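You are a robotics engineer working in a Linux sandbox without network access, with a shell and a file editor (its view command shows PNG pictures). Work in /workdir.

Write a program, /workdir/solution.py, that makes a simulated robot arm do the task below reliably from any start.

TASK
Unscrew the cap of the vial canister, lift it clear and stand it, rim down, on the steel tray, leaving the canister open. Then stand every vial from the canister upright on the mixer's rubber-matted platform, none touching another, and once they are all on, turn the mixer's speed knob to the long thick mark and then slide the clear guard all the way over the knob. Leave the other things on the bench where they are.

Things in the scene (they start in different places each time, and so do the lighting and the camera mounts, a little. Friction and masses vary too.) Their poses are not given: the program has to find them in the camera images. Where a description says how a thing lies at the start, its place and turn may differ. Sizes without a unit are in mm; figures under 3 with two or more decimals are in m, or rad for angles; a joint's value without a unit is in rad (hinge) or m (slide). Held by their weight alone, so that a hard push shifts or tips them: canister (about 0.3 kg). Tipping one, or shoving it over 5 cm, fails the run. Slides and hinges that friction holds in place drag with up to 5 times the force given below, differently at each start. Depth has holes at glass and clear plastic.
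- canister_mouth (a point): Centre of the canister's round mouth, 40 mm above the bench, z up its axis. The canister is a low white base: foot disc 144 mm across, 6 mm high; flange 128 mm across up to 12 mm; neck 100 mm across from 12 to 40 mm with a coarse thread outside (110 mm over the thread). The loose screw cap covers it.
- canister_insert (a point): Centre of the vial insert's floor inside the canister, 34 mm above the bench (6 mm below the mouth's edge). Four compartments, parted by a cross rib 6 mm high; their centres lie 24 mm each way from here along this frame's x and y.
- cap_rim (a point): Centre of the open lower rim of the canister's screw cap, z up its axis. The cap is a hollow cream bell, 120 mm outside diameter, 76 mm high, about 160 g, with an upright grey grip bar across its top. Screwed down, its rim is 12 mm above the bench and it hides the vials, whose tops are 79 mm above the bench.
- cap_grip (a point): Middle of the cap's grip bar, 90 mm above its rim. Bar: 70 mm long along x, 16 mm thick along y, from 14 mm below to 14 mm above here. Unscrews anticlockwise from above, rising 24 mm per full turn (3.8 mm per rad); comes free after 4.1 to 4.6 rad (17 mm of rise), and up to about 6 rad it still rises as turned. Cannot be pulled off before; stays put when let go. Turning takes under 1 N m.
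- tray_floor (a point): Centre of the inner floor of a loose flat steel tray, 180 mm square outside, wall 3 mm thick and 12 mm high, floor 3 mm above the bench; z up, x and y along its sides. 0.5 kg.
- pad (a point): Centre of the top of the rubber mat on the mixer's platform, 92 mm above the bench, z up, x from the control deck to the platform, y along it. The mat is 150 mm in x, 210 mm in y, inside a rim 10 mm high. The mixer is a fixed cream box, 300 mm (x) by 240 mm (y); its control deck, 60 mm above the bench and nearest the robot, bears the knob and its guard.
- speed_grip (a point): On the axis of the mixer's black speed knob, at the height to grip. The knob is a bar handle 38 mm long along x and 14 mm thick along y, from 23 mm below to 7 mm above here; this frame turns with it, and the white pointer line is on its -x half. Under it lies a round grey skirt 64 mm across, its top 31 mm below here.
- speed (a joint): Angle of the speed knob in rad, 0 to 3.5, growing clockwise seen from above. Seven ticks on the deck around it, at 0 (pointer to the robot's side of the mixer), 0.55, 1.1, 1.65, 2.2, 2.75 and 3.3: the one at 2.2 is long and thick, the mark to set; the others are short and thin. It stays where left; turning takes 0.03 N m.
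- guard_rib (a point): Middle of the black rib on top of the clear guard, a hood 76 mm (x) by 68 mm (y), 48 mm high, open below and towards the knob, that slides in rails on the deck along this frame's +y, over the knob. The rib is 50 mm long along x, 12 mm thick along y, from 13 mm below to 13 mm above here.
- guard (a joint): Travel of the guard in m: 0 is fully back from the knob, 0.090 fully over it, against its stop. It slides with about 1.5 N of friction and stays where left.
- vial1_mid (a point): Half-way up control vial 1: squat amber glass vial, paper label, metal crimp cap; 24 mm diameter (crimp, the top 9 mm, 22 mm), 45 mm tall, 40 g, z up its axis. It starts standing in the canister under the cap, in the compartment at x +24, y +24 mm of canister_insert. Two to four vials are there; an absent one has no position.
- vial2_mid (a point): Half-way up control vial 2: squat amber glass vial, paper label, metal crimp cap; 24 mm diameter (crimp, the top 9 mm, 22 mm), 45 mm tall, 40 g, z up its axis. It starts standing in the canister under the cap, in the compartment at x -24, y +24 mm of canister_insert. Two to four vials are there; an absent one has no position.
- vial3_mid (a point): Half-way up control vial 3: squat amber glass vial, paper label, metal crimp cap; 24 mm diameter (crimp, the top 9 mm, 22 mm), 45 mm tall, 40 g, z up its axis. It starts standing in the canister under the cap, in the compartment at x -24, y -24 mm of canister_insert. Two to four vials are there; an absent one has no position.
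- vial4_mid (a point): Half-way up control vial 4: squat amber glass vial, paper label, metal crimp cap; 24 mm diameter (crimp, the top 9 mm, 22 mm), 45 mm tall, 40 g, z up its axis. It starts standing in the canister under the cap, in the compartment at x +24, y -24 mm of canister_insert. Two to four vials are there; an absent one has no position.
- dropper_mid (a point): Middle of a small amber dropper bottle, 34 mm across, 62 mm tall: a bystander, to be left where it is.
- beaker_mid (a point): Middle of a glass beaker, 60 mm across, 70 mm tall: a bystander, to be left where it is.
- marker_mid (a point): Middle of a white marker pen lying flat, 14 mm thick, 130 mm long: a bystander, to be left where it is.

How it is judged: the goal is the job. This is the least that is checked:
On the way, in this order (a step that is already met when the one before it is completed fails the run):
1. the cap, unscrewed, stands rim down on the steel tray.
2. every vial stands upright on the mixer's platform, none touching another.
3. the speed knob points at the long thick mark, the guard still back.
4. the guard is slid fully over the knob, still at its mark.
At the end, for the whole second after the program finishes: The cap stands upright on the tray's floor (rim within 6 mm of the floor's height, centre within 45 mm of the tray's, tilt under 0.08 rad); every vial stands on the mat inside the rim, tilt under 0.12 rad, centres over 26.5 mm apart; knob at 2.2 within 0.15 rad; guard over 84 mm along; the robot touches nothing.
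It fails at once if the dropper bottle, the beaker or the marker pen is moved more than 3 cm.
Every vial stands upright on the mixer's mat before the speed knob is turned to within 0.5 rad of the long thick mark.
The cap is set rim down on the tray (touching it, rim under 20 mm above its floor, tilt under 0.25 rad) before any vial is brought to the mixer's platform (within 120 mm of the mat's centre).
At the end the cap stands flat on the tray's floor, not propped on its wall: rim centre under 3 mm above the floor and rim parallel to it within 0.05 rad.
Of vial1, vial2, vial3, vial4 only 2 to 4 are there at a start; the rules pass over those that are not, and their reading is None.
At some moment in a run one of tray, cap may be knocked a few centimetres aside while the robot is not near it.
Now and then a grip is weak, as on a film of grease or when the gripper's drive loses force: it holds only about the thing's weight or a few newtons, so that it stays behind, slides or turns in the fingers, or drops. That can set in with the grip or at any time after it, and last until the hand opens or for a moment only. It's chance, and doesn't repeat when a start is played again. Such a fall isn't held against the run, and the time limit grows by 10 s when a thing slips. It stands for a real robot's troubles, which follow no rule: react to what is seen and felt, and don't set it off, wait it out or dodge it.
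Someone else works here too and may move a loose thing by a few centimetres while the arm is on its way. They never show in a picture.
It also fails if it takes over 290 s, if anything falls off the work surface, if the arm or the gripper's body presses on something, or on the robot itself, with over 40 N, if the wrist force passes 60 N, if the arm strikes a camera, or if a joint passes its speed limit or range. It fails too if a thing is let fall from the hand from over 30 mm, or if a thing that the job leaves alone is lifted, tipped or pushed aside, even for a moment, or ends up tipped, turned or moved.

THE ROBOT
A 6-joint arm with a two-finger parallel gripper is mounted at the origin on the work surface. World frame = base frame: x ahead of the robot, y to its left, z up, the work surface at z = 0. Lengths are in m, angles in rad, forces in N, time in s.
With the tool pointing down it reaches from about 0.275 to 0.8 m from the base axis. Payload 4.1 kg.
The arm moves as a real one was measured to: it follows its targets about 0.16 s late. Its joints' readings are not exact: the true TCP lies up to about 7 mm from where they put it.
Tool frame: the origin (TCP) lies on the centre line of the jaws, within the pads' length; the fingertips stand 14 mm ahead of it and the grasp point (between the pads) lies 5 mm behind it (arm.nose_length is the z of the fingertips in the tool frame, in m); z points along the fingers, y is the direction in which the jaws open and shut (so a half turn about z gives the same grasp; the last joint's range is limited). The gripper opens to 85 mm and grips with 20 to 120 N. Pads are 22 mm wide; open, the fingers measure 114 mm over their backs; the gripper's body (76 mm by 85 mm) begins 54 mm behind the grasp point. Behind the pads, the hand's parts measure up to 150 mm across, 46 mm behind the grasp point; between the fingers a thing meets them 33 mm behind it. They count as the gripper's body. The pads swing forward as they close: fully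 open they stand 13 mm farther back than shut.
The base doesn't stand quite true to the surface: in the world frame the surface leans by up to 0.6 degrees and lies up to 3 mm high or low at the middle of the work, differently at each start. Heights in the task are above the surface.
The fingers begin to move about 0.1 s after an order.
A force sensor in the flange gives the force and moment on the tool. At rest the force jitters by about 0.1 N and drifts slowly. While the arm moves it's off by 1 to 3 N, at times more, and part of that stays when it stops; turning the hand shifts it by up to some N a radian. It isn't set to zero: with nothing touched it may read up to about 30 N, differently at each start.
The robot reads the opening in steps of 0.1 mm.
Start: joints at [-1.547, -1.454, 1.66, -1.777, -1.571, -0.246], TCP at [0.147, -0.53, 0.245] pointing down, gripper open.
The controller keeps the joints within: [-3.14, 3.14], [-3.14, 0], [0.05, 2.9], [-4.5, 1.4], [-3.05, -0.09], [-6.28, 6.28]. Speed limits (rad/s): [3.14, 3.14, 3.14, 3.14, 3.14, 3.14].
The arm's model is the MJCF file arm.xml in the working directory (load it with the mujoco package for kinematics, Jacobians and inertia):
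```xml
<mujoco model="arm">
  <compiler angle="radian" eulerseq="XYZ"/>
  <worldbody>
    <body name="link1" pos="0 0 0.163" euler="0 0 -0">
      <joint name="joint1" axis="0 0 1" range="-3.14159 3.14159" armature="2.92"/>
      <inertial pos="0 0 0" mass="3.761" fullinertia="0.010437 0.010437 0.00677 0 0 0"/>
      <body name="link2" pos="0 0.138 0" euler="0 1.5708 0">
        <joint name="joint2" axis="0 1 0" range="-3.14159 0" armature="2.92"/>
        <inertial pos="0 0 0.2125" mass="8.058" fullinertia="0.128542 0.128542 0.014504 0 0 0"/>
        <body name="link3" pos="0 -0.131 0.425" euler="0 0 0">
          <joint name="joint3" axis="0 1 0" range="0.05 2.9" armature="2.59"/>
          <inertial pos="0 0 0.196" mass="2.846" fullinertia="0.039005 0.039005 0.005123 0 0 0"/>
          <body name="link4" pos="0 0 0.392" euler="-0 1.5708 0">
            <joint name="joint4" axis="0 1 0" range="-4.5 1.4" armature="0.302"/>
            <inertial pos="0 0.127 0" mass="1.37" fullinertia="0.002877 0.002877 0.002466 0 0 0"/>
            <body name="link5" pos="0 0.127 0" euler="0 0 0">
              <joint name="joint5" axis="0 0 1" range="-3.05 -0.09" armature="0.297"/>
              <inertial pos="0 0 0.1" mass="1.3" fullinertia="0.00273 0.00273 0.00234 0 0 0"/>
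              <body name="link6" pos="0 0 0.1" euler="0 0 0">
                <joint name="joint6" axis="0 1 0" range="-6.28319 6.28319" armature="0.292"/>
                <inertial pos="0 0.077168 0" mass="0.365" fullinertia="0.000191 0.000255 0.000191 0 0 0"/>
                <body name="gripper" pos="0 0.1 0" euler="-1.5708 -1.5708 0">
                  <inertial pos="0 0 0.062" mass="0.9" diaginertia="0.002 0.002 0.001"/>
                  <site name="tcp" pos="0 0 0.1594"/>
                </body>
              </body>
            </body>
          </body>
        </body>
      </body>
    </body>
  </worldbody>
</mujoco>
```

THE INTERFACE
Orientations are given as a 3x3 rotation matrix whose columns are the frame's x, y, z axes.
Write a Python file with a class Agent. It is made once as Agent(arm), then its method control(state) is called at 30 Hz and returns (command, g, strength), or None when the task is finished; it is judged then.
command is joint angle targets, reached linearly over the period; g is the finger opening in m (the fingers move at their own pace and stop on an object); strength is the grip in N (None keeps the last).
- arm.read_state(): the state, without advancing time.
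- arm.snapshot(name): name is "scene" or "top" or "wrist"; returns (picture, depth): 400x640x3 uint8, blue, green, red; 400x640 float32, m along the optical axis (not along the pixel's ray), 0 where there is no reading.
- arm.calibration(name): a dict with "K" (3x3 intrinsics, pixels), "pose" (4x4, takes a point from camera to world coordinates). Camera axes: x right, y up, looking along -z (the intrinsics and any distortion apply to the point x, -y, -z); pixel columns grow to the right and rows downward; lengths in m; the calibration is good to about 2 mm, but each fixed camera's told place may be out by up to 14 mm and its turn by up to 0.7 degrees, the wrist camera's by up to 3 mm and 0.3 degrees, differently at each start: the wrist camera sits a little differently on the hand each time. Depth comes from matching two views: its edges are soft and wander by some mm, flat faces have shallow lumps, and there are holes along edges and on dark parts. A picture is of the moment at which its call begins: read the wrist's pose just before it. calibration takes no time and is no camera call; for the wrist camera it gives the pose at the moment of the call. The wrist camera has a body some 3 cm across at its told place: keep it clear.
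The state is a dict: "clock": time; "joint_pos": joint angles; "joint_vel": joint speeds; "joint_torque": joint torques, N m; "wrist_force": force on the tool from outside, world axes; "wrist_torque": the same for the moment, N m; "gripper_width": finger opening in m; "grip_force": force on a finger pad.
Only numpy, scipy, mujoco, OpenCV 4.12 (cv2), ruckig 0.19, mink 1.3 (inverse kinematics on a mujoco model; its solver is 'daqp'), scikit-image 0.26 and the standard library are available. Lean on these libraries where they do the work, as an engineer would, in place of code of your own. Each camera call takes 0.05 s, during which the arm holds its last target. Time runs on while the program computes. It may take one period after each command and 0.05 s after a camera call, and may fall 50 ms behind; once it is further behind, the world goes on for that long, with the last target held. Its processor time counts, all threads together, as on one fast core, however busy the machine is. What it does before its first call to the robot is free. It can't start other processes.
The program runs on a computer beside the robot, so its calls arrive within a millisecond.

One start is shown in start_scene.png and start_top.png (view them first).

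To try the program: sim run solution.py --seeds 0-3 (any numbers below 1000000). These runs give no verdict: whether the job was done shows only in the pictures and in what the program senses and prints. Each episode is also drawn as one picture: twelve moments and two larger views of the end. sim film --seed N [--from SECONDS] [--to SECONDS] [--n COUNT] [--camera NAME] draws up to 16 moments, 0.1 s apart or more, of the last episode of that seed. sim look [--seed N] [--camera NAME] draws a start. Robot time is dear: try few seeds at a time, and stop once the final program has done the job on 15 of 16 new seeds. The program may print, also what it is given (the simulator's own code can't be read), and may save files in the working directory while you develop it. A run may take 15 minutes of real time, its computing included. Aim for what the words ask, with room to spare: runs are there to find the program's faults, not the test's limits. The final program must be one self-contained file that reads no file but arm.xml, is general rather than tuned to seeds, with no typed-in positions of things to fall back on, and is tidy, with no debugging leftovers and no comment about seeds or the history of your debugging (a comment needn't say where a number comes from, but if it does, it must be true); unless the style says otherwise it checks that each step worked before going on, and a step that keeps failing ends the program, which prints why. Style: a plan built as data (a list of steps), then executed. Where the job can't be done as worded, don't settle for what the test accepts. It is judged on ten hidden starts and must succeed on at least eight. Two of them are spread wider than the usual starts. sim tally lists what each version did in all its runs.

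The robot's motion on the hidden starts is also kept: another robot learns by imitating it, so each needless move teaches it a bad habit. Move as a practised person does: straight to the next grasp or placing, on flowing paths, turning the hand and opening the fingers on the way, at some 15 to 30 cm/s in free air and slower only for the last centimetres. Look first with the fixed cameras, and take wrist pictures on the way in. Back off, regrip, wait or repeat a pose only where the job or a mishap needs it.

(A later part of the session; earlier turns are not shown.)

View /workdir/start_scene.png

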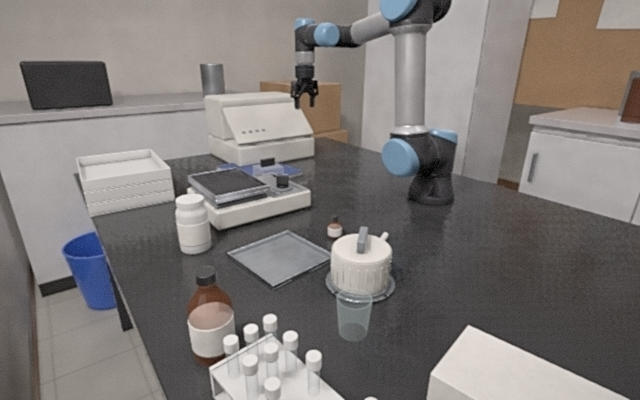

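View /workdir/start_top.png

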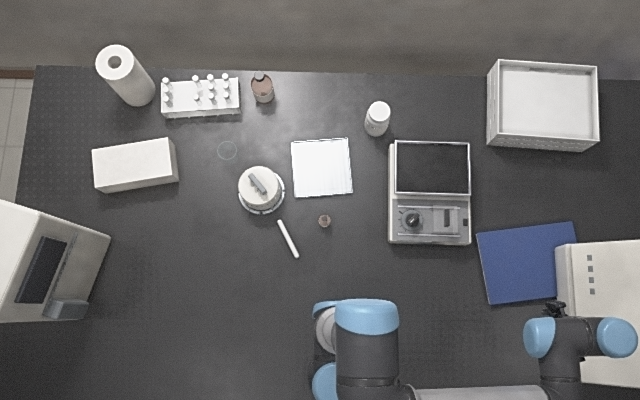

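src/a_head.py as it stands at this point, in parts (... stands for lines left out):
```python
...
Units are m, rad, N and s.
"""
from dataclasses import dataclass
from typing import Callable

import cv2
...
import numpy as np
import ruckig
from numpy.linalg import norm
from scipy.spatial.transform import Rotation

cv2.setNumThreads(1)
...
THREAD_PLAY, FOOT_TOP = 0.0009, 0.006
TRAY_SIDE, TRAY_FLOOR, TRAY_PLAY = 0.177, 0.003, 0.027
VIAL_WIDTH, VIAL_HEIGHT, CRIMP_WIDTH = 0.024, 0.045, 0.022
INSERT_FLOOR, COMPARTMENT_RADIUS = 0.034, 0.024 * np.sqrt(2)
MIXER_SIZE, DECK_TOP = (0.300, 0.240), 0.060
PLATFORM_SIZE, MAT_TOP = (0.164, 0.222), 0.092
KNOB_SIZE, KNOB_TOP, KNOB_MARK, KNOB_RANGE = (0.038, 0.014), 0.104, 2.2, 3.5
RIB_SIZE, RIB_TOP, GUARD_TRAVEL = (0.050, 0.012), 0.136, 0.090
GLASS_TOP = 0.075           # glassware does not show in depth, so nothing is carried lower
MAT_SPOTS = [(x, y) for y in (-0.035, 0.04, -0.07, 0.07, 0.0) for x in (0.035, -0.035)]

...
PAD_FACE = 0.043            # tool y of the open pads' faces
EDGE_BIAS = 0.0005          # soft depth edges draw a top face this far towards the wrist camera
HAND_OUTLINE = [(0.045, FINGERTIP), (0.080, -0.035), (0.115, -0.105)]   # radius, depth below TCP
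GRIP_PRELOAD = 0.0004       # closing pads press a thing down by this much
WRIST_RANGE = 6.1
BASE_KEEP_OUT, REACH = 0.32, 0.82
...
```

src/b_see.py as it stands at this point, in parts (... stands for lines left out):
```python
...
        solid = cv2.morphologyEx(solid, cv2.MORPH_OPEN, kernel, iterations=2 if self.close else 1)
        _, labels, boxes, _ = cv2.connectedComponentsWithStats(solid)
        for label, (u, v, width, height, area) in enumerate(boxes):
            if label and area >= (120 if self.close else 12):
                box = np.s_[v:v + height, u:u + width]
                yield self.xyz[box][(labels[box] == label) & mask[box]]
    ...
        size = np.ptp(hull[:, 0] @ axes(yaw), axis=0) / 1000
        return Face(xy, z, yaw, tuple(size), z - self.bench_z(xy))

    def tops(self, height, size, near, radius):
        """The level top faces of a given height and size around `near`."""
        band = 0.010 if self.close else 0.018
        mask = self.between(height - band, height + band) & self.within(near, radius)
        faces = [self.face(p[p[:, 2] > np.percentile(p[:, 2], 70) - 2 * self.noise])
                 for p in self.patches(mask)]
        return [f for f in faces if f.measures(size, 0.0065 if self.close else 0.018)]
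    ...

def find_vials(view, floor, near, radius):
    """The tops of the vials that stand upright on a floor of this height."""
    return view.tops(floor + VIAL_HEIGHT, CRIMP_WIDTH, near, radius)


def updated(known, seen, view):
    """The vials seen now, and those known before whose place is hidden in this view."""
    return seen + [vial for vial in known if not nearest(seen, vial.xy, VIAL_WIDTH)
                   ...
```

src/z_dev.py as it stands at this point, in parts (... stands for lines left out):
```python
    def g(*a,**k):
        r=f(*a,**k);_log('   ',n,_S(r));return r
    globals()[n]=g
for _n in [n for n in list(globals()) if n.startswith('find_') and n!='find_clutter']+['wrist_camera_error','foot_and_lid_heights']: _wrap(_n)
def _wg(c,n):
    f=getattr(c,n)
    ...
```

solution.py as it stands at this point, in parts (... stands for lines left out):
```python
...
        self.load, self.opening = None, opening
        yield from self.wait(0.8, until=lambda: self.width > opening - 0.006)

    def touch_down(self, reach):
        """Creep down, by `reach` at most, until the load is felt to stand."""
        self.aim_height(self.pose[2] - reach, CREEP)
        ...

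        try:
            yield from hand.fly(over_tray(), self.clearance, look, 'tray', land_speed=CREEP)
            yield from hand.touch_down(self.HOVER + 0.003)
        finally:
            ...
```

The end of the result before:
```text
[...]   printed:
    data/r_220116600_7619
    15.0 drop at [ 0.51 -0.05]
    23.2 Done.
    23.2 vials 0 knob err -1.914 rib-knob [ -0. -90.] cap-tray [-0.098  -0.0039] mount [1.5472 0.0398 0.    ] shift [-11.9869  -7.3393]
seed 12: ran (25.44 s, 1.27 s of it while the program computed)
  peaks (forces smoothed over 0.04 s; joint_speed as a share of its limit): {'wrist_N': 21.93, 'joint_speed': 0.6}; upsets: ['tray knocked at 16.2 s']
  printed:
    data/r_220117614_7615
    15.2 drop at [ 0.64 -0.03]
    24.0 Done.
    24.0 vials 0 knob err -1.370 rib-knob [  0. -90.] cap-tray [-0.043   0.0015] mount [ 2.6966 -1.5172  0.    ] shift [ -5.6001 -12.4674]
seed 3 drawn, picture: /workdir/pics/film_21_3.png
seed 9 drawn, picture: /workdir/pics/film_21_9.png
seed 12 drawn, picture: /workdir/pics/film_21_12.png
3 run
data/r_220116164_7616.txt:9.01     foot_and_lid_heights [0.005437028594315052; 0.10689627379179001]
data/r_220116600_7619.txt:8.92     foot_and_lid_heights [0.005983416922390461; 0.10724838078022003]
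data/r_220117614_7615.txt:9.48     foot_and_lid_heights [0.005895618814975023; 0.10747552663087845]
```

```bash
cd /workdir; sed -n 14,60p data/*7616.txt; python -c "
from off import *
from viz import hcol
R=[]
for k in (7616,7619,7615):
    pics,log=load(k);w,t,s=pics[-5:-2]
    R.append(np.vstack([w[3],hcol(w[2],w[4],-.01,.06),t[3],s[3]]))
    if k!=7619:
      i=[i for i,l in enumerate(log) if l[4]=='touch_down'][0]
      for l in log[i-3:i+22]: print('%.2f %.2f %.2f'%(l[0]['clock'],l[1][2]*1e3,l[2][2,3]*1e3),l[0]['wrist_force'].round(1),l[4])
cv2.imwrite('m.png',np.hstack(R))"
```

View /workdir/m.png

```text
5.88 grip end [ 0.4524  0.4394  0.1097 -2.3064 -0.0143 -0.0012] w15.2 sq35
9.01   pic 4 wrist [0.452  0.4394 0.129 ]
9.01     foot_and_lid_heights [0.005437028594315052; 0.10689627379179001]
9.01 fly begin
10.62   pic 5 wrist [0.4617 0.2065 0.1869]
10.62     find_tray (450.9 32.1 4.0) yaw1.030 0x0 h0.0 sl0.000
11.24   pic 6 wrist [0.4559 0.0558 0.1869]
11.24     find_tray (453.9 32.1 3.2) yaw1.040 0x0 h0.0 sl0.000
11.96 fly end [ 0.4509  0.0321  0.1042  2.7436 -0.0143 -0.0012] w15.2 sq35
11.96 touch_down begin
12.39 touch_down end [ 0.4509  0.0321  0.0972  2.7436 -0.0143 -0.0012] w15.2 sq36
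12.39 release begin
12.49 ## Trying again to open the canister: the hand bumped into something.
13.15 fly begin
13.42   pic 7 wrist [0.4513 0.0319 0.1051]
13.42     find_cap (451.2 31.7 107.0) yaw-0.411 69x15 h107.0 sl0.011
14.17 fly end [ 0.4512  0.0317  0.099   2.7304 -0.0105  0.0018] w42.0 sq0
14.17 grip begin
14.47 grip end [ 0.4512  0.0317  0.099   2.7304 -0.0105  0.0018] w15.2 sq34
14.47 fly begin
15.00   pic 8 wrist [0.4515 0.0316 0.1492]
15.00     find_tray (453.9 32.1 3.0) yaw1.030 0x0 h0.0 sl0.000
15.78 fly end [ 0.4539  0.0321  0.1042  2.7304 -0.0143 -0.0012] w15.2 sq34
15.78 touch_down begin
16.22 touch_down end [ 0.4539  0.0321  0.0972  2.7304 -0.0143 -0.0012] w15.2 sq37
16.22 release begin
16.28 ## Trying again to open the canister: the hand bumped into something.
16.93 fly begin
17.20   pic 9 wrist [0.4544 0.0319 0.1053]
17.20     find_cap (454.6 31.6 107.0) yaw-0.410 69x15 h107.0 sl0.011
17.98 fly end [ 0.4547  0.0316  0.099   2.7312 -0.0104  0.0017] w42.0 sq0
17.98 grip begin
18.28 grip end [ 0.4547  0.0316  0.099   2.7312 -0.0104  0.0017] w15.2 sq35
18.28 fly begin
18.82   pic 10 wrist [0.455  0.0315 0.1493]
18.82     find_tray (453.9 32.1 3.1) yaw1.030 0x0 h0.0 sl0.000
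19.60 fly end [ 0.4539  0.0321  0.1038  2.7312 -0.0143 -0.0012] w15.2 sq35
19.60 touch_down begin
20.00 touch_down end [ 0.4539  0.0321  0.0992  2.7312 -0.0143 -0.0012] w15.2 sq37
20.00 release begin
20.27 release end [ 0.4539  0.0321  0.0992  2.7312 -0.0143 -0.0012] w38.5 sq0
20.27   pic 11 wrist [0.4539 0.0321 0.0991]
20.27     find_cap (454.2 31.7 107.0) yaw-0.416 68x15 h107.0 sl0.010
20.27   pic 12 top [0.4539 0.0321 0.0991]
20.27     find_vials [(488.8 440.8 73.9) yaw1.015 20x15 h66.0 sl0.000; (458.8 404.3 73.4) yaw1.012 23x14 h65.6 sl0.000; (452.4 472.3 73.6) yaw1.203 30x14 h66.2 sl0.000]
20.27 fly begin
21.90   pic 13 wrist [0.458  0.2925 0.1642]
11.86 105.87 130.14 [ 5.1 -1.6 -3.1] fly
11.89 104.86 124.40 [ 5.8 -1.7 -2.6] fly
11.93 104.21 119.33 [ 5.3 -1.4 -2.1] fly
11.96 103.61 115.14 [ 5.2 -1.4 -3.2] touch_down
11.99 103.01 111.82 [ 4.9 -1.8 -3.1] touch_down
12.03 102.41 109.30 [ 4.3 -2.5 -2.5] touch_down
12.06 101.81 107.40 [ 4.3 -2.4 -2. ] touch_down
12.09 101.21 105.94 [ 4.8 -2.3 -2.1] touch_down
12.12 100.61 104.85 [ 4.8 -1.9 -1.8] touch_down
12.16 100.01 103.91 [ 4.8 -2.2 -2.3] touch_down
12.19 99.41 103.03 [ 4.8 -2.2 -1.3] touch_down
12.22 98.81 102.26 [ 4.1 -2.1 -1.3] touch_down
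12.26 98.21 101.55 [ 5.  -2.2 -0.9] touch_down
12.29 97.62 100.89 [ 4.9 -2.  -1.3] touch_down
12.32 97.25 100.24 [ 5.1 -2.4 -1.6] touch_down
12.36 97.21 99.61 [ 4.9 -2.3 -1.4] touch_down
12.39 97.21 99.04 [ 3.8 -0.2  9.9] release
12.43 97.21 98.92 [-1.  -1.6 20.8] release
12.46 97.21 98.88 [-2.6 -1.1 25.3] release
12.49 98.86 98.86 [-3.1 -0.6 28. ] release
12.58 98.86 97.59 [ 4.8 -1.6 -0.3] release
12.62 98.86 97.49 [ 4.8 -1.7 -0.3] release
12.65 98.86 97.68 [ 4.7 -2.  -0. ] release
12.68 98.86 97.98 [ 4.6 -2.   0.1] release
12.72 98.86 98.26 [ 4.3 -1.8  0.2] release
12.00 107.52 130.61 [ 6.1 15.  -5.9] fly
12.03 106.63 125.02 [ 4.9 15.  -5.7] fly
12.07 106.02 120.16 [ 5.4 15.9 -5.8] fly
12.10 105.42 116.18 [ 5.2 15.3 -6.2] touch_down
12.13 104.82 113.08 [ 5.7 16.  -5.7] touch_down
12.17 104.22 110.73 [ 6.  16.2 -5.4] touch_down
12.20 103.62 108.96 [ 5.3 15.7 -6.1] touch_down
12.23 103.02 107.62 [ 4.6 15.6 -5.9] touch_down
12.27 102.42 106.59 [ 5.1 15.8 -4.8] touch_down
12.30 101.82 105.61 [ 5.6 16.4 -5.6] touch_down
12.33 101.22 104.78 [ 5.3 15.9 -5.3] touch_down
12.37 100.62 104.03 [ 5.2 15.8 -5.6] touch_down
12.40 100.02 103.34 [ 4.7 16.3 -5.3] touch_down
12.43 99.43 102.68 [ 4.6 15.8 -5.2] touch_down
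12.47 102.11 102.11 [-1.5 16.9 14.4] release
12.50 102.11 102.03 [-0.8 16.5 20.6] release
12.53 102.11 102.04 [-0.6 16.4 20.5] release
12.57 102.11 102.12 [ 3.5 16.2 10.4] release
12.60 102.11 101.94 [ 4.7 16.5 -3.5] release
12.63 102.11 101.80 [ 4.9 16.6 -4. ] release
12.67 102.11 101.83 [ 5.1 16.7 -3.8] release
12.70 102.11 101.90 [ 4.9 16.6 -3.8] release
12.73 102.18 101.96 [ 4.9 16.8 -3.7] fly
12.87 102.70 102.08 [ 5.1 16.8 -3.9] fly
12.90 104.11 102.09 [ 4.7 16.9 -3.9] fly
```

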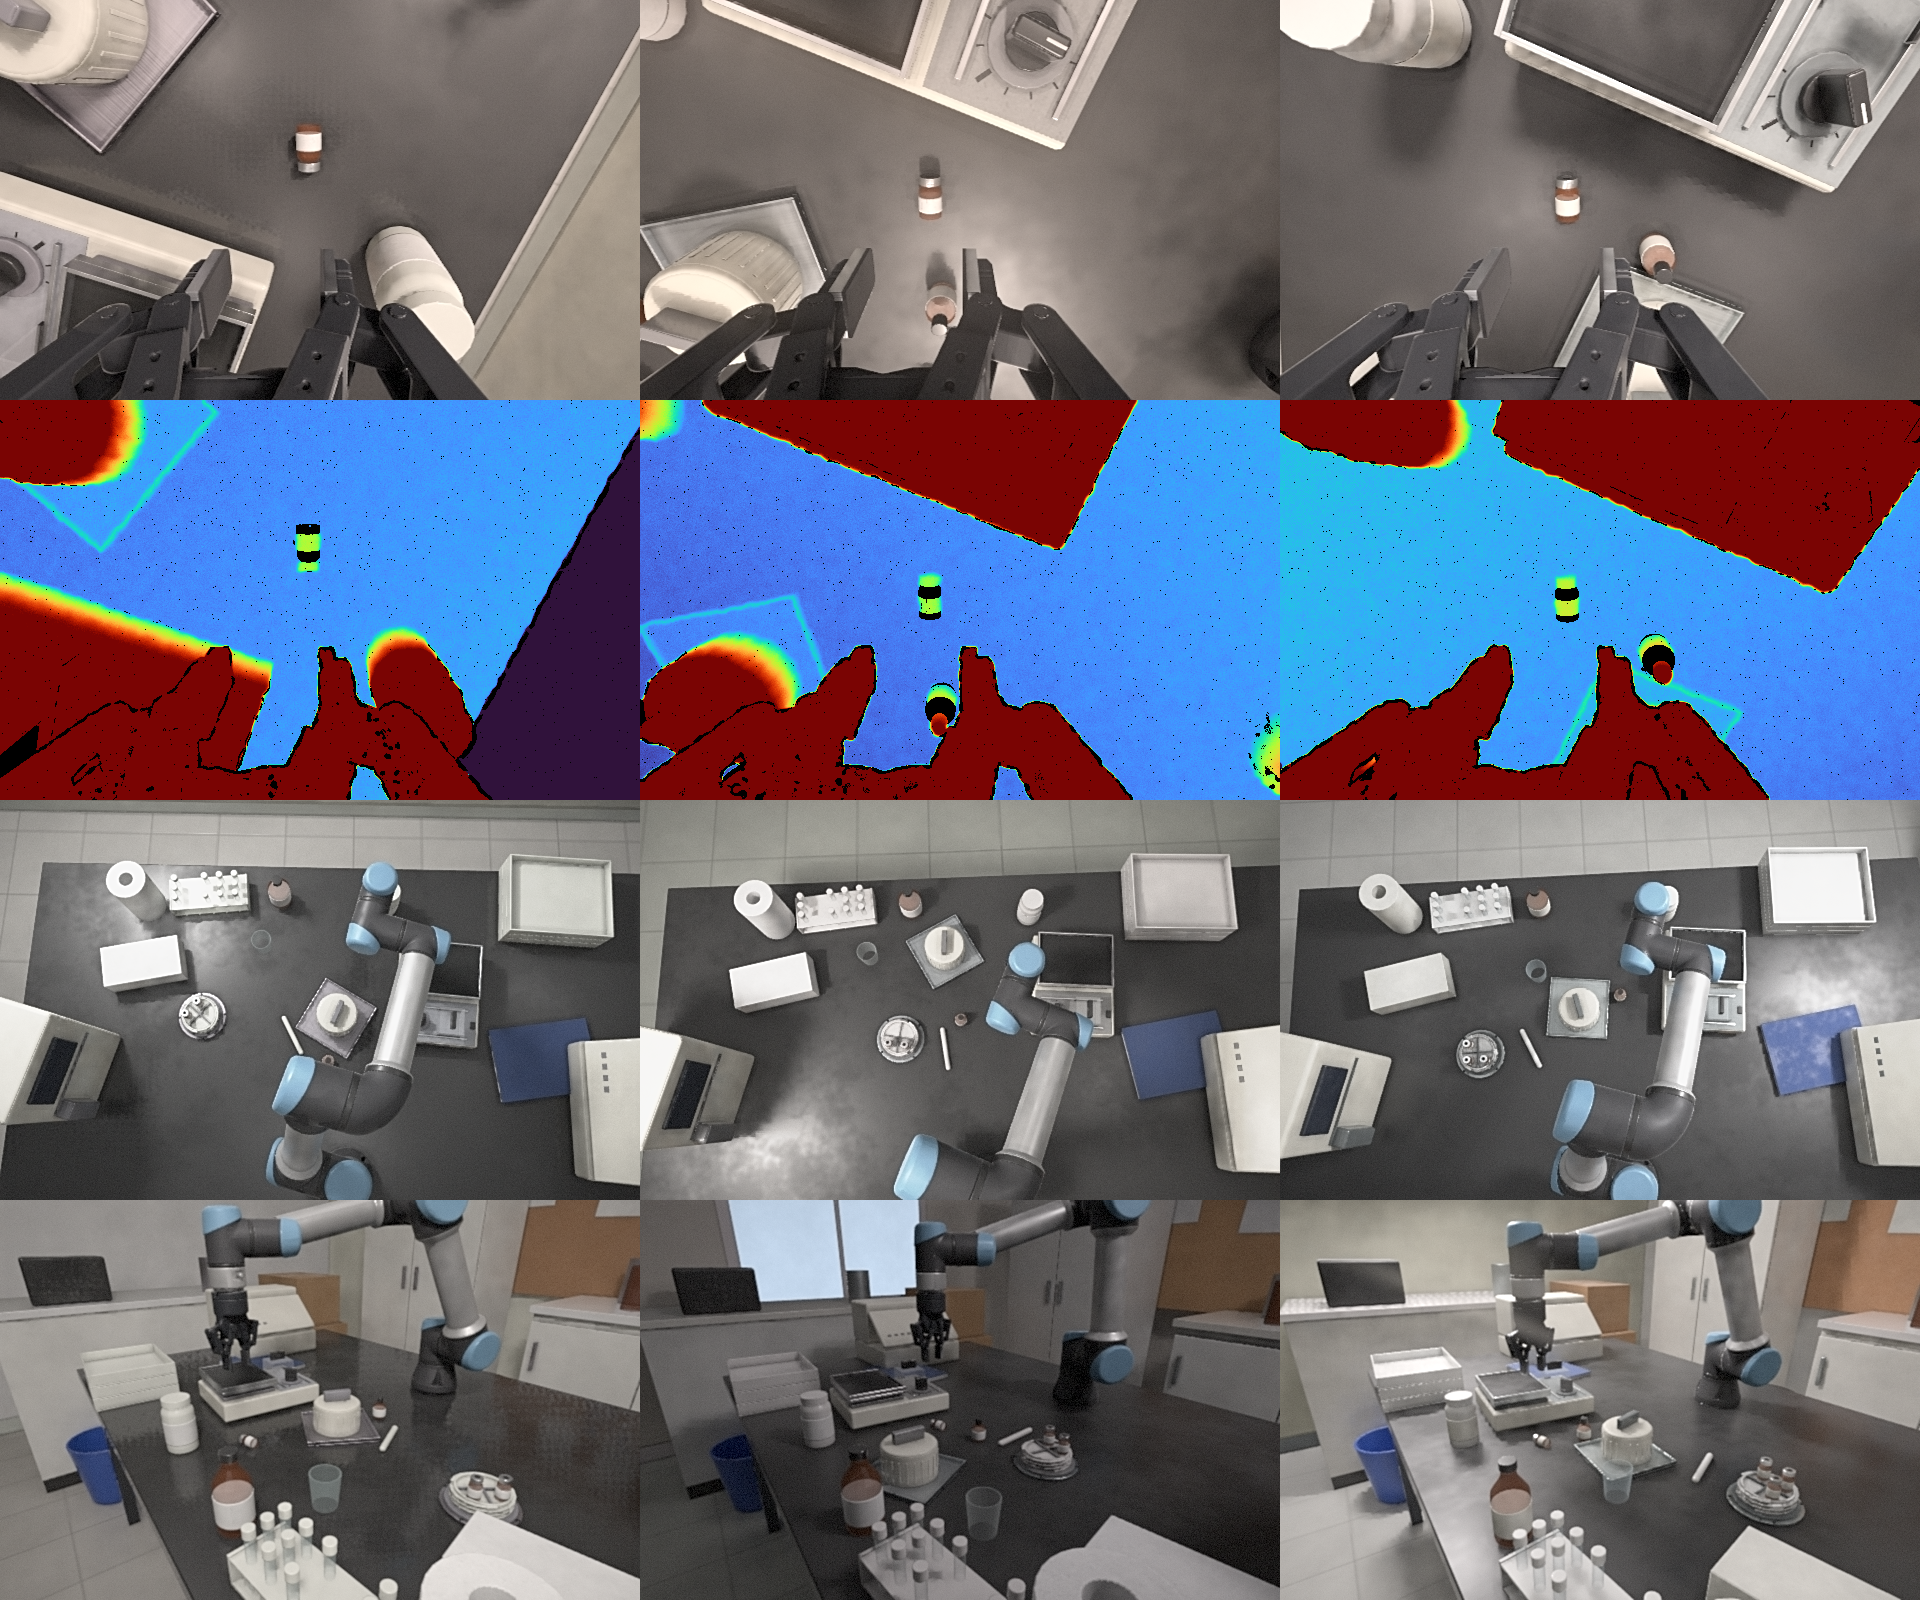

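```bash
cd /workdir; python - <<'E'
from rep import rep
rep('src/a_head.py',("INSERT_FLOOR, COMP","LABEL_AT, CRIMP_AT = 0.016, 0.0405      # their middles, from the vial's base\nINSERT_FLOOR, COMP"),
("GLASS_TOP =","GUARD_TOP, GUARD_RADIUS = 0.108, 0.051\nFLOORS = (0.0, INSERT_FLOOR + 0.003, DECK_TOP, MAT_TOP)     # where a vial can come to rest\nGLASS_TOP ="),
("GRIP_PRELOAD","""HAND_BALLS = [(0, 0.05, -0.052, 0.022), (0, -0.05, -0.052, 0.022), (0, 0, -0.085, 0.046),
              (0, 0, -0.13, 0.045), (0, 0, -0.19, 0.045), (0.086, 0.021, -0.129, 0.025)]
GRIP_PRELOAD"""))
rep('src/b_see.py',("(120 if self.close","(50 if self.close"),
("def tops(self, height, size, near, radius):","def tops(self, height, size, near, radius, unevenness=0.0):"),
("""        faces = [self.face(p[p[:, 2] > np.percentile(p[:, 2], 70) - 2 * self.noise])""","""        depth = max(2 * self.noise, unevenness)
        faces = [self.face(p[p[:, 2] > np.percentile(p[:, 2], 70) - depth])"""),
("CRIMP_WIDTH, near, radius)","CRIMP_WIDTH, near, radius, unevenness=0.004)"),
("def updated(",'''def find_lying_vials(view, floor, near, radius):
    """The vials that lie on a floor, each with its yaw towards the crimp.

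    Label and crimp show in depth as two patches; the glass between them does not.
    """
    mask = view.between(floor + 0.014, floor + 0.032) & view.within(near, radius)
    parts = [(view.face(p), np.percentile(p[:, 2], 90)) for p in view.patches(mask)]
    vials = []
    for (label, top), (crimp, _) in permutations(parts, 2):
        axis = crimp.xy - label.xy
        if (label.measures((0.022, 0.017), 0.006) and crimp.measures((0.018, 0.009), 0.006)
                and label.size[1] > crimp.size[1] and abs(norm(axis) - CRIMP_AT + LABEL_AT) < 0.005):
            middle = label.xy + axis / norm(axis) * (VIAL_HEIGHT / 2 - LABEL_AT)
            vials.append(Face(middle, top, bearing(axis), height=top - view.bench_z(middle)))
    return vials


def find_new_amber(view, earlier):
    """The places where a fixed camera sees amber that its earlier picture lacks."""
    def amber(picture):
        blue, green, red = cv2.split(cv2.GaussianBlur(np.float32(picture), (0, 0), 1.5))
        return (red - (blue + green) / 2) / (red + 30)

    gain = amber(view.picture) - cv2.dilate(amber(earlier), np.ones((5, 5), np.uint8))
    count, labels = cv2.connectedComponents(cv2.dilate(np.uint8(gain > 0.06), None, iterations=3))
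    low = view.between(-0.01, 0.15) & view.within((0, 0), REACH)
    blobs = [view.xyz[(labels == label) & low] for label in range(1, min(count, 60))]
    return [np.median(points[:, :2], axis=0) for points in blobs if len(points) > 20]


def find_surroundings(view, vial):
    """What a wrist picture shows round a lying vial: upright cylinders, and bare places."""
    def clear_of_vial(xy, distance):
        half = heading(vial.yaw) * (VIAL_HEIGHT - VIAL_WIDTH) / 2
        return distance_to_segment(xy, vial.xy - half, vial.xy + half) > distance

    hand = cv2.dilate(np.uint8((view.depth > 0) & (view.depth < 0.17)), None, iterations=8) > 0
    solid = view.xyz[::4, ::4][((view.height > 0.005) & ~hand)[::4, ::4]]
    solid = solid[clear_of_vial(solid[:, :2], 0.022)]

    grid = Grid(vial.xy, 0.3, 0.006)
    holes = cv2.morphologyEx(np.float32((view.depth == 0) & ~hand), cv2.MORPH_OPEN, np.ones((9, 9)))
    glass = grid.xy(np.argwhere(view.flatten(holes, grid, GLASS_TOP / 2) > 0.5)[:, ::-1])
    glass = glass[clear_of_vial(glass, 0.035)]
    glass_top = view.bench_z(vial.xy) + GLASS_TOP
    cylinders = np.vstack([np.c_[solid, np.zeros(len(solid))],
                           np.c_[glass, np.tile([glass_top, 0.008], (len(glass), 1))]])

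    height = view.flatten(np.where(view.depth > 0, view.height, holes + hand), grid, 0.0)
    bare = cv2.distanceTransform(np.uint8(np.abs(height) < 0.005), cv2.DIST_L2, 3) * grid.cell
    return cylinders, grid.xy(5 * np.argwhere(bare[::5, ::5] > 0.045)[:, ::-1])


def updated('''))
rep('src/a_head.py',("from typing","from itertools import permutations\nfrom typing"))
rep('src/c_move.py',("""        self.task.set_target(mink.SE3.from_rotation_and_translation(
            mink.SO3.from_matrix(orientation(self.pose)), self.pose[:3]))
        for _ in range(2):
            velocity = mink.solve_ik(self.commanded, [self.task], DT, 'daqp', damping=1e-6)
            self.commanded.integrate_inplace(velocity, DT)
""","        self.steer(self.commanded, self.pose, 2, DT / 2)\n"),
("    def tick(self,",'''    def steer(self, configuration, pose, steps, period):
        """Move a joint configuration towards a pose, within the joints' ranges and speeds."""
        self.task.set_target(mink.SE3.from_rotation_and_translation(
            mink.SO3.from_matrix(orientation(pose)), pose[:3]))
        for _ in range(steps):
            velocity = mink.solve_ik(configuration, [self.task], period, 'daqp', damping=1e-6,
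                                     limits=self.limits)
            configuration.integrate_inplace(velocity, period)

    def wrist_balls(self, pose):
        """Balls round the wrist joints at a pose, or None if the arm cannot well take it."""
        self.trial.update(self.commanded.q)
        self.steer(self.trial, pose, 14, 0.15)
        if norm(self.task.compute_error(self.trial)) > 1e-3 or not 0.5 < self.trial.q[2] < 2.6:
            return None
        return np.array([[*self.trial.data.body(f'link{n}').xpos, 0.07] for n in (4, 5, 6)])

    def roomiest(self, grasps, obstacles):
        """The grasp with most room round hand and wrist and least way to go; None if none fits."""
        def merit(grasp):
            return min(gap(hand_balls(grasp), obstacles), 0.008)

        def effort(grasp):
            return 1e-4 * norm((grasp.pose - self.pose) * [10, 10, 0, 1, 2, 2])

        ranked = sorted(((merit(grasp), grasp) for grasp in grasps),
                        key=lambda entry: effort(entry[1]) - entry[0])
        for room, grasp in ranked[:40]:
            wrist = self.wrist_balls(grasp.pose) if room > 0.001 else None
            if wrist is not None and gap(wrist, obstacles) > 0.005:
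                return grasp
        return None

    def tick(self,'''),
("        self.commanded, self.measured = mink.Configuration(model), mink.Configuration(model)\n","""        self.commanded, self.measured, self.trial = (mink.Configuration(model) for _ in range(3))
        self.limits = [mink.ConfigurationLimit(model),
                       mink.VelocityLimit(model, {f'joint{n}': 2.8 for n in range(1, 7)})]
"""),
("class Hand:",'''@dataclass
class Grasp:
    """A pose of the hand round a thing of some width."""
    pose: np.ndarray
    width: float

    @property
    def opening(self):
        return self.width + 0.016


def hand_balls(grasp):
    """Balls round the open hand and its camera: rows of x, y, z, radius."""
    fingers = [(x, side * (grasp.opening / 2 + radius - 0.003), z, radius)
               for side in (-1, 1) for x in (-0.005, 0.005)
               for z, radius in ((0.005, 0.007), (-0.01, 0.009), (-0.028, 0.012))]
    balls = np.array(HAND_BALLS + fingers)
    return np.c_[balls[:, :3] @ orientation(grasp.pose).T + grasp.pose[:3], balls[:, 3]]


def gap(balls, cylinders):
    """The least distance between balls and upright cylinders."""
    beside = np.maximum(cdist(balls[:, :2], cylinders[:, :2]) - cylinders[:, 3], 0)
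    over = np.maximum(balls[:, 2:3] - cylinders[:, 2], 0)
    return (np.sqrt((beside ** 2 + over ** 2).min(axis=1)) - balls[:, 3]).min()


def leans(*poses):
    return any(norm(pose[4:]) > 0.3 for pose in poses)


class Hand:'''),
("""        self.level.aim(goal[self.LEVEL], [speed * share] * 2 + [TURN_SPEED, 0.9, 0.9])""","""        turn_speed = 1.1 if leans(self.pose, goal) else TURN_SPEED
        self.level.aim(goal[self.LEVEL], [speed * share] * 2 + [turn_speed, 0.6, 0.6])"""),
("floor = max(clearance(here, goal[:2]), goal[2])","floor = max(clearance(self.pose, goal), goal[2])"),
("""                first_part = here + way * min(1.0, 0.05 / max(norm(way), 1e-6))
                under_way = z + 0.08 * climb > clearance(here, first_part) - 0.002""","""                first_part = np.r_[here + way * 0.05 / max(norm(way), 0.05), goal[2:]]
                under_way = z + 0.08 * climb > clearance(self.pose, first_part) - 0.002"""),
("between two places","between two poses"),
("    def round_base",'''    def unwound(self, yaw, xy):
        """The same yaw, give or take whole turns, as near as the wrist allows to the present one."""
        yaws = [y for y in wrap(yaw) + 2 * np.pi * np.arange(-1, 2) if self.can_turn_to(y, xy, 0.8)]
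        return min(yaws, key=lambda y: abs(y - self.pose[3]))

    def round_base'''),
("def can_turn_to(self, yaw, xy):","def can_turn_to(self, yaw, xy, spare=0.0):"),("< WRIST_RANGE\n","< WRIST_RANGE - spare\n"),
("""        yield from self.finish(until=stands)
        if self.lift.time_left:
            self.pose[2] = self.z
            self.lift.rest_at(self.pose[2:3])
""","""        yield from self.wait(reach / CREEP + 0.13, until=stands)
        if stands():
            self.lift.rest_at([self.z])
"""))
rep('src/a_head.py',("from scipy.spatial.t","from scipy.spatial.distance import cdist\nfrom scipy.spatial.t"))
s=open('src/d_job.py').read()
a=s.index('    def pick_vial');b=s.index("    # ---- the mixer's controls")
s=s[:a]+'''    def pick_vial(self):
        hand = self.hand
        if hand.load or self.loaded:
            return
        self.waiting = self.waiting or self.vials_from_afar()
        top = INSERT_FLOOR + VIAL_HEIGHT
        vial = (nearest(self.waiting, hand.xy, np.inf)
                or Face(self.canister, self.bench[2] + top, height=top))
        floor = vial.height - VIAL_HEIGHT

        def look(goal):
            nonlocal vial
            view = self.wrist_view()
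            seen = self.not_placed(find_vials(view, floor, goal[:2], 0.11))
            self.waiting = updated(self.waiting, seen, view)
            vial = nearest(seen, goal[:2], 0.02 if nearest(self.waiting, goal[:2], 0.02) else np.inf)
            return vial and self.vial_grasp(vial, goal[3])

        hand.opening = self.VIAL_OPENING
        try:
            yield from hand.fly(self.vial_grasp(vial, hand.pose[3]), self.clearance, look, 'vial',
                                look_from=0.10)
        except Mishap:
            if self.waiting or len(self.placed) < 2:
                raise
            self.loaded = True      # seen from close by, the canister is empty after all
            return
        hang = VIAL_HEIGHT - self.VIAL_BITE
        yield from hand.grip(Load('vial', VIAL_WIDTH, VIAL_WIDTH / 2, hang), 25)
        self.waiting = [other for other in self.waiting if other is not vial]

    def not_placed(self, vials):
        return [vial for vial in vials if not nearest(self.placed, vial.xy, 0.015)]

    def free_spots(self):
        """The places on the mat, best first: clear of other vials, and the far ones early."""
        spots = [self.mat.xy + axes(self.mat.yaw) @ offset for offset in MAT_SPOTS]
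        return sorted(spots, key=lambda xy: -min([norm(xy - v.xy) for v in self.placed] + [0.055]))

    def held_vial_hang(self, view):
        """How far the vial's base is below the TCP."""
        hand = self.hand
        crimp = view.xyz[view.within(hand.xy, 0.008) & (np.abs(view.xyz[..., 2] - hand.z) < 0.025)]
        return hand.z - np.median(crimp[:, 2]) + VIAL_HEIGHT if len(crimp) > 50 else hand.load.hang

    def stand_vial_on_mat(self):
        hand = self.hand
        if not hand.load:
            return
        yaw, origin = hand.pose[3], Face(hand.xy, hand.z + self.VIAL_BITE)
        if not self.waiting and self.knob_seen:
            yaw = hand.yaw_for(self.knob, self.knob_turn())

        def over_spot():
            z = self.mat.z + hand.load.hang + self.HOVER
            return pose_at(self.free_spots()[0], z, yaw, self.lean)

        def look(goal):
            view = self.wrist_view()
            hand.load.hang = self.held_vial_hang(view)
            mat = find_mat(view, self.mat)
            if mat is None:
                return None
            self.mat = mat
            self.look_at_deck(view)
            return steadied(goal, over_spot(), 0.008)

        try:
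            yield from hand.fly(over_spot(), self.clearance, look, 'mat', land_speed=CREEP)
            yield from hand.touch_down(self.HOVER + 0.0004)
            yield from hand.release(self.VIAL_OPENING)
        finally:
            if not hand.load:
                self.astray.append(origin if norm(hand.xy - origin.xy) < 0.01
                                   else Face(hand.xy, hand.z + self.VIAL_BITE))
        view = self.wrist_view()
        vial = nearest(find_vials(view, MAT_TOP, hand.xy, 0.04), hand.xy, 0.02)
        if vial is None:
            raise Mishap('the vial does not stand on the mat')
        self.count_in(vial, view)

    def count_in(self, vial, view):
        """Note that a vial stands on the mat, and check that those put there before still do."""
        self.astray.pop()
        gone = [other for other in self.placed if view.sees_past(other.point)]
        self.astray += gone
        self.placed = [other for other in self.placed if other not in gone] + [vial]
        if not (self.waiting or self.astray):
            self.waiting = self.vials_from_afar()
            self.loaded = not self.waiting and len(self.placed) >= 2

    # ---- a vial that has fallen

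    def search_at(self, xy):
        """(view, vial, upright) for a stray vial at rest near this place, or None."""
        hand, before = self.hand, None
        over = xy - 0.03 * heading(hand.pose[3])
        over *= np.clip(norm(over), BASE_KEEP_OUT, REACH - 0.04) / norm(over)
        goal = pose_at(over, 0.0, hand.within_range(over), self.lean)
        goal[2] = max(self.clearance(goal, goal) + 0.03, 0.17)
        yield from hand.fly(goal, self.clearance)
        for _ in range(15):
            view = self.wrist_view()
            known = self.placed + self.waiting
            standing = [vial for floor in FLOORS for vial in find_vials(view, floor, xy, 0.3)
                        if not nearest(known, vial.xy, 0.015) and stands_on(view, vial, floor)]
            lying = [vial for floor in FLOORS for vial in find_lying_vials(view, floor, xy, 0.3)]
            vial = nearest(standing + lying, xy, np.inf)
            if vial is None:
                return None
            if vial in standing or before and norm(vial.xy - before.xy) < 0.0015:
                return view, vial, vial in standing
            before = vial
            yield from hand.wait(0.3)
        return None

    def search(self, xy):
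        """Look where the vial was lost, then wherever the fixed cameras see new amber."""
        found = yield from self.search_at(xy)
        if found:
            return found
        places = [place for camera, earlier in self.first_pictures.items()
                  for place in find_new_amber(self.fixed_view(camera), earlier)
                  if not nearest(self.placed + self.waiting, place, 0.03)]
        for place in sorted(places, key=lambda place: norm(place - xy))[:3]:
            if found := (yield from self.search_at(place)):
                return found
        raise Mishap('the fallen vial is not to be seen')

    def retrieve_vials(self):
        """Bring each stray vial onto the mat, or among the waiting ones if it stands elsewhere."""
        for _ in range(8):
            if not self.astray or self.hand.load:
                return
            view, vial, upright = yield from self.search(self.astray[-1].xy)
            self.astray[-1] = vial
            if not upright:
                yield from self.pick_up_lying(vial, view)
            elif vial.height > MAT_TOP + 0.035 and not nearest(self.placed, vial.xy, 0.035):
                self.count_in(vial, view)
            else:
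                self.waiting.append(self.astray.pop())
        raise Mishap('the fallen vial will not stand up')

    def lying_grasp(self, vial, quarter_turns, lean):
        """A grasp of a lying vial, across it or end to end, leant about the line of the jaws."""
        yaw = vial.yaw + quarter_turns * np.pi / 2
        end_to_end = quarter_turns % 2
        lowest_corner = FINGERTIP * np.cos(lean) + 0.011 * abs(np.sin(lean))
        xy = vial.xy + (0.0 if end_to_end else 0.004) * heading(vial.yaw)
        pose = pose_at(xy, vial.z - VIAL_WIDTH + 0.0035 + lowest_corner, self.hand.unwound(yaw, xy),
                       lean * heading(vial.yaw + end_to_end * np.pi / 2))
        return Grasp(pose, VIAL_HEIGHT if end_to_end else VIAL_WIDTH)

    def pick_up_lying(self, vial, view):
        """Stand a lying vial on the mat, or else lay it where there is room to do so.

        The hand takes it leaning towards the crimp, and leans the other way to put it down.
        """
        hand = self.hand
        nearby, bare_places = find_surroundings(view, vial)
        obstacles = np.vstack([nearby, [0, 0, self.bench[2], 2.0], self.obstacles(but_near=vial.xy)])
        base = np.r_[vial.xy - heading(vial.yaw) * VIAL_HEIGHT / 2, vial.z - VIAL_WIDTH / 2]

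        def standing(pick, spot, turn):
            lean = norm(pick.pose[4:]) - np.pi / 2
            pose = pose_at(spot, self.mat.z, hand.unwound(pick.pose[3] + turn, spot),
                           lean * heading(vial.yaw + turn))
            pose[:3] -= orientation(pose) @ orientation(pick.pose).T @ (base - pick.pose[:3])
            return Grasp(pose, pick.width)

        def laid(pick, place, turn):
            xy = place + axes(turn) @ (pick.pose[:2] - vial.xy)
            return Grasp(pose_at(xy, pick.pose[2] - vial.z + VIAL_WIDTH + view.bench_z(place),
                                 hand.unwound(pick.pose[3] + turn, xy), axes(turn) @ pick.pose[4:]),
                         pick.width)

        turns = np.arange(12) * np.pi / 6
        for lean in (0.7, 0.5):
            pick = hand.roomiest([self.lying_grasp(vial, q, lean) for q in (0, 2)], obstacles)
            put = pick and hand.roomiest([standing(pick, spot, turn) for spot in self.free_spots()[:2]
                                          for turn in turns], self.obstacles_at_mat())
            if put:
                break
        else:
            pick = hand.roomiest([self.lying_grasp(vial, q, lean) for q in range(4)
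                                  for lean in (0.0, 0.35, -0.35, 0.6, -0.6)], obstacles)
            places = sorted((xy for xy in bare_places if 0.38 < norm(xy) < 0.72),
                            key=lambda xy: norm(xy - vial.xy))[:12]
            later = hand.roomiest([self.lying_grasp(Face(xy, view.bench_z(xy) + VIAL_WIDTH, yaw), 2, 0.7)
                                   for xy in places for yaw in turns[::2]],
                                  obstacles + [0, 0, 0, 0.008])
            if not (pick and later):
                raise Mishap('there is no room to take hold of the fallen vial')
            put = laid(pick, later.pose[:2], bearing(later.pose[4:]) - vial.yaw)

        hand.opening = pick.opening
        yield from hand.fly(pick.pose + [0, 0, 0.008, 0, 0, 0], self.clearance, land_speed=CREEP)
        yield from hand.touch_down(0.008)
        yield from hand.grip(Load('vial', pick.width, VIAL_HEIGHT / 2, VIAL_HEIGHT - 0.015), 35)
        try:
            yield from hand.fly(put.pose + [0, 0, 0.012, 0, 0, 0], self.clearance, land_speed=CREEP)
            yield from hand.touch_down(0.02)
            yield from hand.release(put.opening)
        finally:
            hand.load = None
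            self.astray[-1] = Face(hand.xy, min(hand.z, put.pose[2]) + 0.02)

'''+s[b:]
a=s.index('    def obstacles');b=s.index("    # ---- the cap")
s=s[:a]+'''    def obstacles(self, but_near=None):
        """Everything on the bench as upright cylinders: rows of x, y, top, radius.

        They are drawn generously, so round `but_near` they make way for a closer look.
        """
        level = self.bench[2]
        things = [(*self.knob.point, 0.02), (*self.rib.point, 0.026),
                  (*self.canister, level + INSERT_FLOOR + VIAL_HEIGHT, 0.05)]
        things += [(*vial.point, VIAL_WIDTH / 2) for vial in self.placed + self.waiting + self.astray]
        if not (self.hand.load and self.hand.load.name == 'cap'):
            things += [(*self.cap.point, 0.036),
                       (*self.cap.xy, self.cap.z - BAR_TOP + CAP_TOP, CAP_RADIUS)]
        things = np.vstack([self.clutter + [0, 0, level, 0], things])
        if but_near is not None:
            things = things[norm(things[:, :2] - but_near, axis=1) - things[:, 3] > 0.05]
        return np.vstack([things, (*self.rib.xy, level + GUARD_TOP, GUARD_RADIUS)])

    def obstacles_at_mat(self):
        """The obstacles, with the platform as its bare rim."""
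        things = self.obstacles()
        inside = np.abs((things[:, :2] - self.mat.xy) @ axes(self.mat.yaw)) < np.add(PLATFORM_SIZE, 0.04) / 2
        things = things[~inside.all(axis=1) | (things[:, 2] > self.mat.z + 0.03)]
        square = np.array([(s, t) for s in (-0.5, 0.5) for t in np.linspace(-0.5, 0.5, 25)])
        rim = self.mat.xy + np.vstack([square, square[:, ::-1]]) * PLATFORM_SIZE @ axes(self.mat.yaw).T
        return np.vstack([things, [(*xy, self.mat.z + 0.012, 0.008) for xy in rim]])

    def clearance(self, a, b):
        """The lowest TCP height at which hand and load pass over everything between two poses."""
        obstacles, load = self.obstacles(), self.hand.load
        gaps = distance_to_segment(obstacles[:, :2], a[:2], b[:2]) - obstacles[:, 3]
        outline = LEANING_OUTLINE if leans(a, b) else HAND_OUTLINE
        outline = outline + ([(load.radius + 0.01, load.hang)] if load else [])
        return MARGIN + max(obstacles[gaps < radius, 2].max(initial=self.bench[2] + GLASS_TOP) + hang
                            for radius, hang in outline)

    def withdraw(self):
        yield from self.hand.rise(self.clearance(self.hand.pose, self.hand.pose) + 0.02)

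    def recover(self):
        """After a mishap: come to rest and, unless they still hold something, open the fingers."""
        hand = self.hand
        hand.brake()
        if not hand.load:
            yield from hand.release(max(hand.opening, hand.width + 0.012, self.BAR_OPENING))
        yield from hand.finish()

'''+s[b:]
open('src/d_job.py','w').write(s)
rep('src/a_head.py',("HAND_BALLS =","LEANING_OUTLINE = [(0.22, 0.045), (0.34, 0.0)]\nHAND_BALLS ="))
rep('src/b_see.py',("@dataclass\nclass Face","@dataclass(eq=False)\nclass Face"),
("def find_lying_vials",'''def stands_on(view, vial, floor):
    """Whether there is a floor of this height right beside the vial; a bottle's top has none."""
    beside = view.height[view.within(vial.xy, 0.024) & ~view.within(vial.xy, 0.015)]
    return (abs(vial.height - floor - VIAL_HEIGHT) < 0.008
            and (np.abs(beside - floor) < 0.008).sum() > 0.5 * len(beside))


def find_lying_vials'''))
rep('src/c_move.py',("    def unwound",'''    def within_range(self, xy):
        """The present yaw, or the nearest to it that the wrist allows at another place."""
        yaw = self.pose[3]
        while not self.can_turn_to(yaw, xy):
            yaw -= 0.1 * np.sign(yaw)
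        return yaw

    def unwound'''))
rep('src/d_job.py',("""            yaw = hand.pose[3]
            while not hand.can_turn_to(yaw, self.tray.xy):
                yaw -= 0.1 * np.sign(yaw)
            return pose_at(self.tray.xy, z, yaw,""","""            return pose_at(self.tray.xy, z, hand.within_range(self.tray.xy),"""),
("def wrist_view(self, over_mixer=False):\n","""def wrist_view(self):
        \"\"\"A wrist picture. Over the mixer too little bench shows, so its last level is kept.\"\"\"
        over_mixer = min(norm(self.hand.xy - part.xy) for part in (self.mat, self.knob)) < 0.13
"""),
("""    def look_at_deck(self):
        view = self.wrist_view(over_mixer=True)
""","""    def look_at_deck(self, view=None):
        \"\"\"The knob and the guard's rib, each None unless it is in plain sight.\"\"\"
        view = view or self.wrist_view()
"""),
("        return knob, rib\n","        self.knob_seen |= knob is not None\n        return knob, rib\n"),
("self.knob_set = self.guard_closed = False","self.knob_seen = self.knob_set = self.guard_closed = False"),
("self.waiting, self.placed = [], []","self.waiting, self.placed, self.astray = [], [], []"),
("        self.canister = self.cap.xy\n","        self.canister = self.cap.xy\n        self.first_pictures = {'top': top.picture, 'scene': scene.picture}\n"),
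("""                return [Face(v.xy, self.bench[2] + INSERT_FLOOR + VIAL_HEIGHT) for v in vials]""","""                top = INSERT_FLOOR + VIAL_HEIGHT
                return [Face(vial.xy, self.bench[2] + top, height=top) for vial in vials]"""),
("CAP_RADIUS * norm(plane[:2])","CAP_RADIUS * tilt"),("        return hand.z - plane @","        tilt = max(norm(plane[:2] - view.bench[:2]) - 0.01, 0.0)\n        return hand.z - plane @"),
("self.HOVER + 0.003)","self.HOVER + 0.0004)"),
("""            tray = find_tray(view, goal[:2], 0.07)
            if tray is None:
                return None
            self.tray, hand.load.hang = tray, self.held_cap_hang(view)
""","""            hand.load.hang = self.held_cap_hang(view)
            tray = find_tray(view, goal[:2], 0.07)
            if tray is None:
                return None
            self.tray = tray
"""))
rep('src/z_dev.py',("n!='find_clutter'","n not in('find_clutter','find_surroundings')"))
E
sh build.sh; python -c "
from off import *
for k in (7616,7619,7615):
    pics,log=load(k);w,t,s=pics[-5:-2];v=V(w);xy=w[5][:2,3]
    for f in FLOORS: print(f,[S(x) for x in find_lying_vials(v,f,xy,.3)],[(S(x),stands_on(v,x,f)) for x in find_vials(v,f,xy,.3)])
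    print([S(v.face(p)) for p in v.patches(v.between(.014,.032)&v.within(xy,.08))])
    a,b=find_surroundings(v,find_lying_vials(v,0,xy,.3)[0]);print(a.shape,b.shape)
    for p,e in ((t,0),(s,1),(pics[-2],0),(pics[-1],1)): print(p[0],np.round(find_new_amber(V(p),pics[e][3]),3).tolist())
"
```

```text
0.0 ['xy[ 0.6816 -0.0261] z0.0268 yaw-1.323 size[0. 0.] h0.0238 sl[0. 0.]'] []
0.037000000000000005 [] []
0.06 [] []
0.092 [] []
['xy[ 0.68   -0.0198] z0.0256 yaw0.272 size[0.0213 0.016 ] h0.0227 sl[0. 0.]', 'xy[ 0.686  -0.0435] z0.0238 yaw0.295 size[0.0172 0.0105] h0.0207 sl[0. 0.]']
(2792, 4) (52, 2)
top [[0.14499999582767487, -0.18199999630451202], [0.13199999928474426, -0.621999979019165], [0.13600000739097595, -0.7089999914169312]]
scene [[-0.14000000059604645, -0.2770000100135803], [0.6790000200271606, 0.0020000000949949026], [0.4339999854564667, 0.23000000417232513], [0.4950000047683716, 0.45399999618530273], [0.45500001311302185, 0.4819999933242798]]
top [[0.6769999861717224, -0.028999999165534973], [0.13199999928474426, -0.621999979019165], [0.1340000033378601, -0.7070000171661377]]
scene [[-0.14499999582767487, -0.27399998903274536], [0.6769999861717224, 0.0020000000949949026], [0.4350000023841858, 0.2329999953508377], [0.49399998784065247, 0.45399999618530273], [0.4569999873638153, 0.4830000102519989]]
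0.0 ['xy[ 0.513  -0.0642] z0.0258 yaw-1.301 size[0. 0.] h0.0243 sl[0. 0.]'] []
0.037000000000000005 [] []
0.06 [] []
0.092 [] []
['xy[ 0.518  -0.0821] z0.0221 yaw0.231 size[0.0182 0.0101] h0.0205 sl[0. 0.]', 'xy[ 0.5113 -0.0579] z0.0242 yaw0.201 size[0.0214 0.0163] h0.0228 sl[0. 0.]']
(3253, 4) (74, 2)
top [[0.20200000703334808, -0.017000000923871994], [0.13300000131130219, -0.6800000071525574], [0.1379999965429306, -0.5960000157356262]]
scene [[-0.16300000250339508, -0.28299999237060547], [0.38999998569488525, 0.2409999966621399], [0.7350000143051147, 0.13300000131130219]]
top [[0.5230000019073486, -0.04800000041723251], [0.12300000339746475, -0.6809999942779541], [0.13899999856948853, -0.5989999771118164]]
scene [[-0.1589999943971634, -0.27799999713897705], [0.39100000262260437, 0.23600000143051147], [0.3970000147819519, 0.28200000524520874], [0.7350000143051147, 0.1340000033378601], [0.6729999780654907, 0.17000000178813934]]
0.0 ['xy[ 0.6464 -0.0428] z0.0296 yaw-1.297 size[0. 0.] h0.0243 sl[0. 0.]'] []
0.037000000000000005 [] []
0.06 [] []
0.092 [] []
['xy[ 0.6512 -0.0597] z0.0262 yaw0.318 size[0.0174 0.0087] h0.0207 sl[0. 0.]', 'xy[ 0.6447 -0.0365] z0.0286 yaw0.278 size[0.0228 0.016 ] h0.0234 sl[0. 0.]']
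(4038, 4) (65, 2)
top [[0.21899999678134918, -0.6320000290870667], [0.12800000607967377, -0.6079999804496765], [0.14800000190734863, -0.18799999356269836], [-0.08900000154972076, -0.7250000238418579]]
scene [[-0.15700000524520874, -0.28600001335144043], [0.6389999985694885, -0.017000000923871994], [0.3619999885559082, 0.4000000059604645], [0.382999986410141, 0.4519999921321869]]
top [[0.6449999809265137, -0.019999999552965164], [0.12800000607967377, -0.6079999804496765], [-0.08799999952316284, -0.7239999771118164]]
scene [[-0.16200000047683716, -0.289000004529953], [0.6380000114440918, -0.017999999225139618], [0.3659999966621399, 0.40400001406669617], [0.37599998712539673, 0.4519999921321869]]
```

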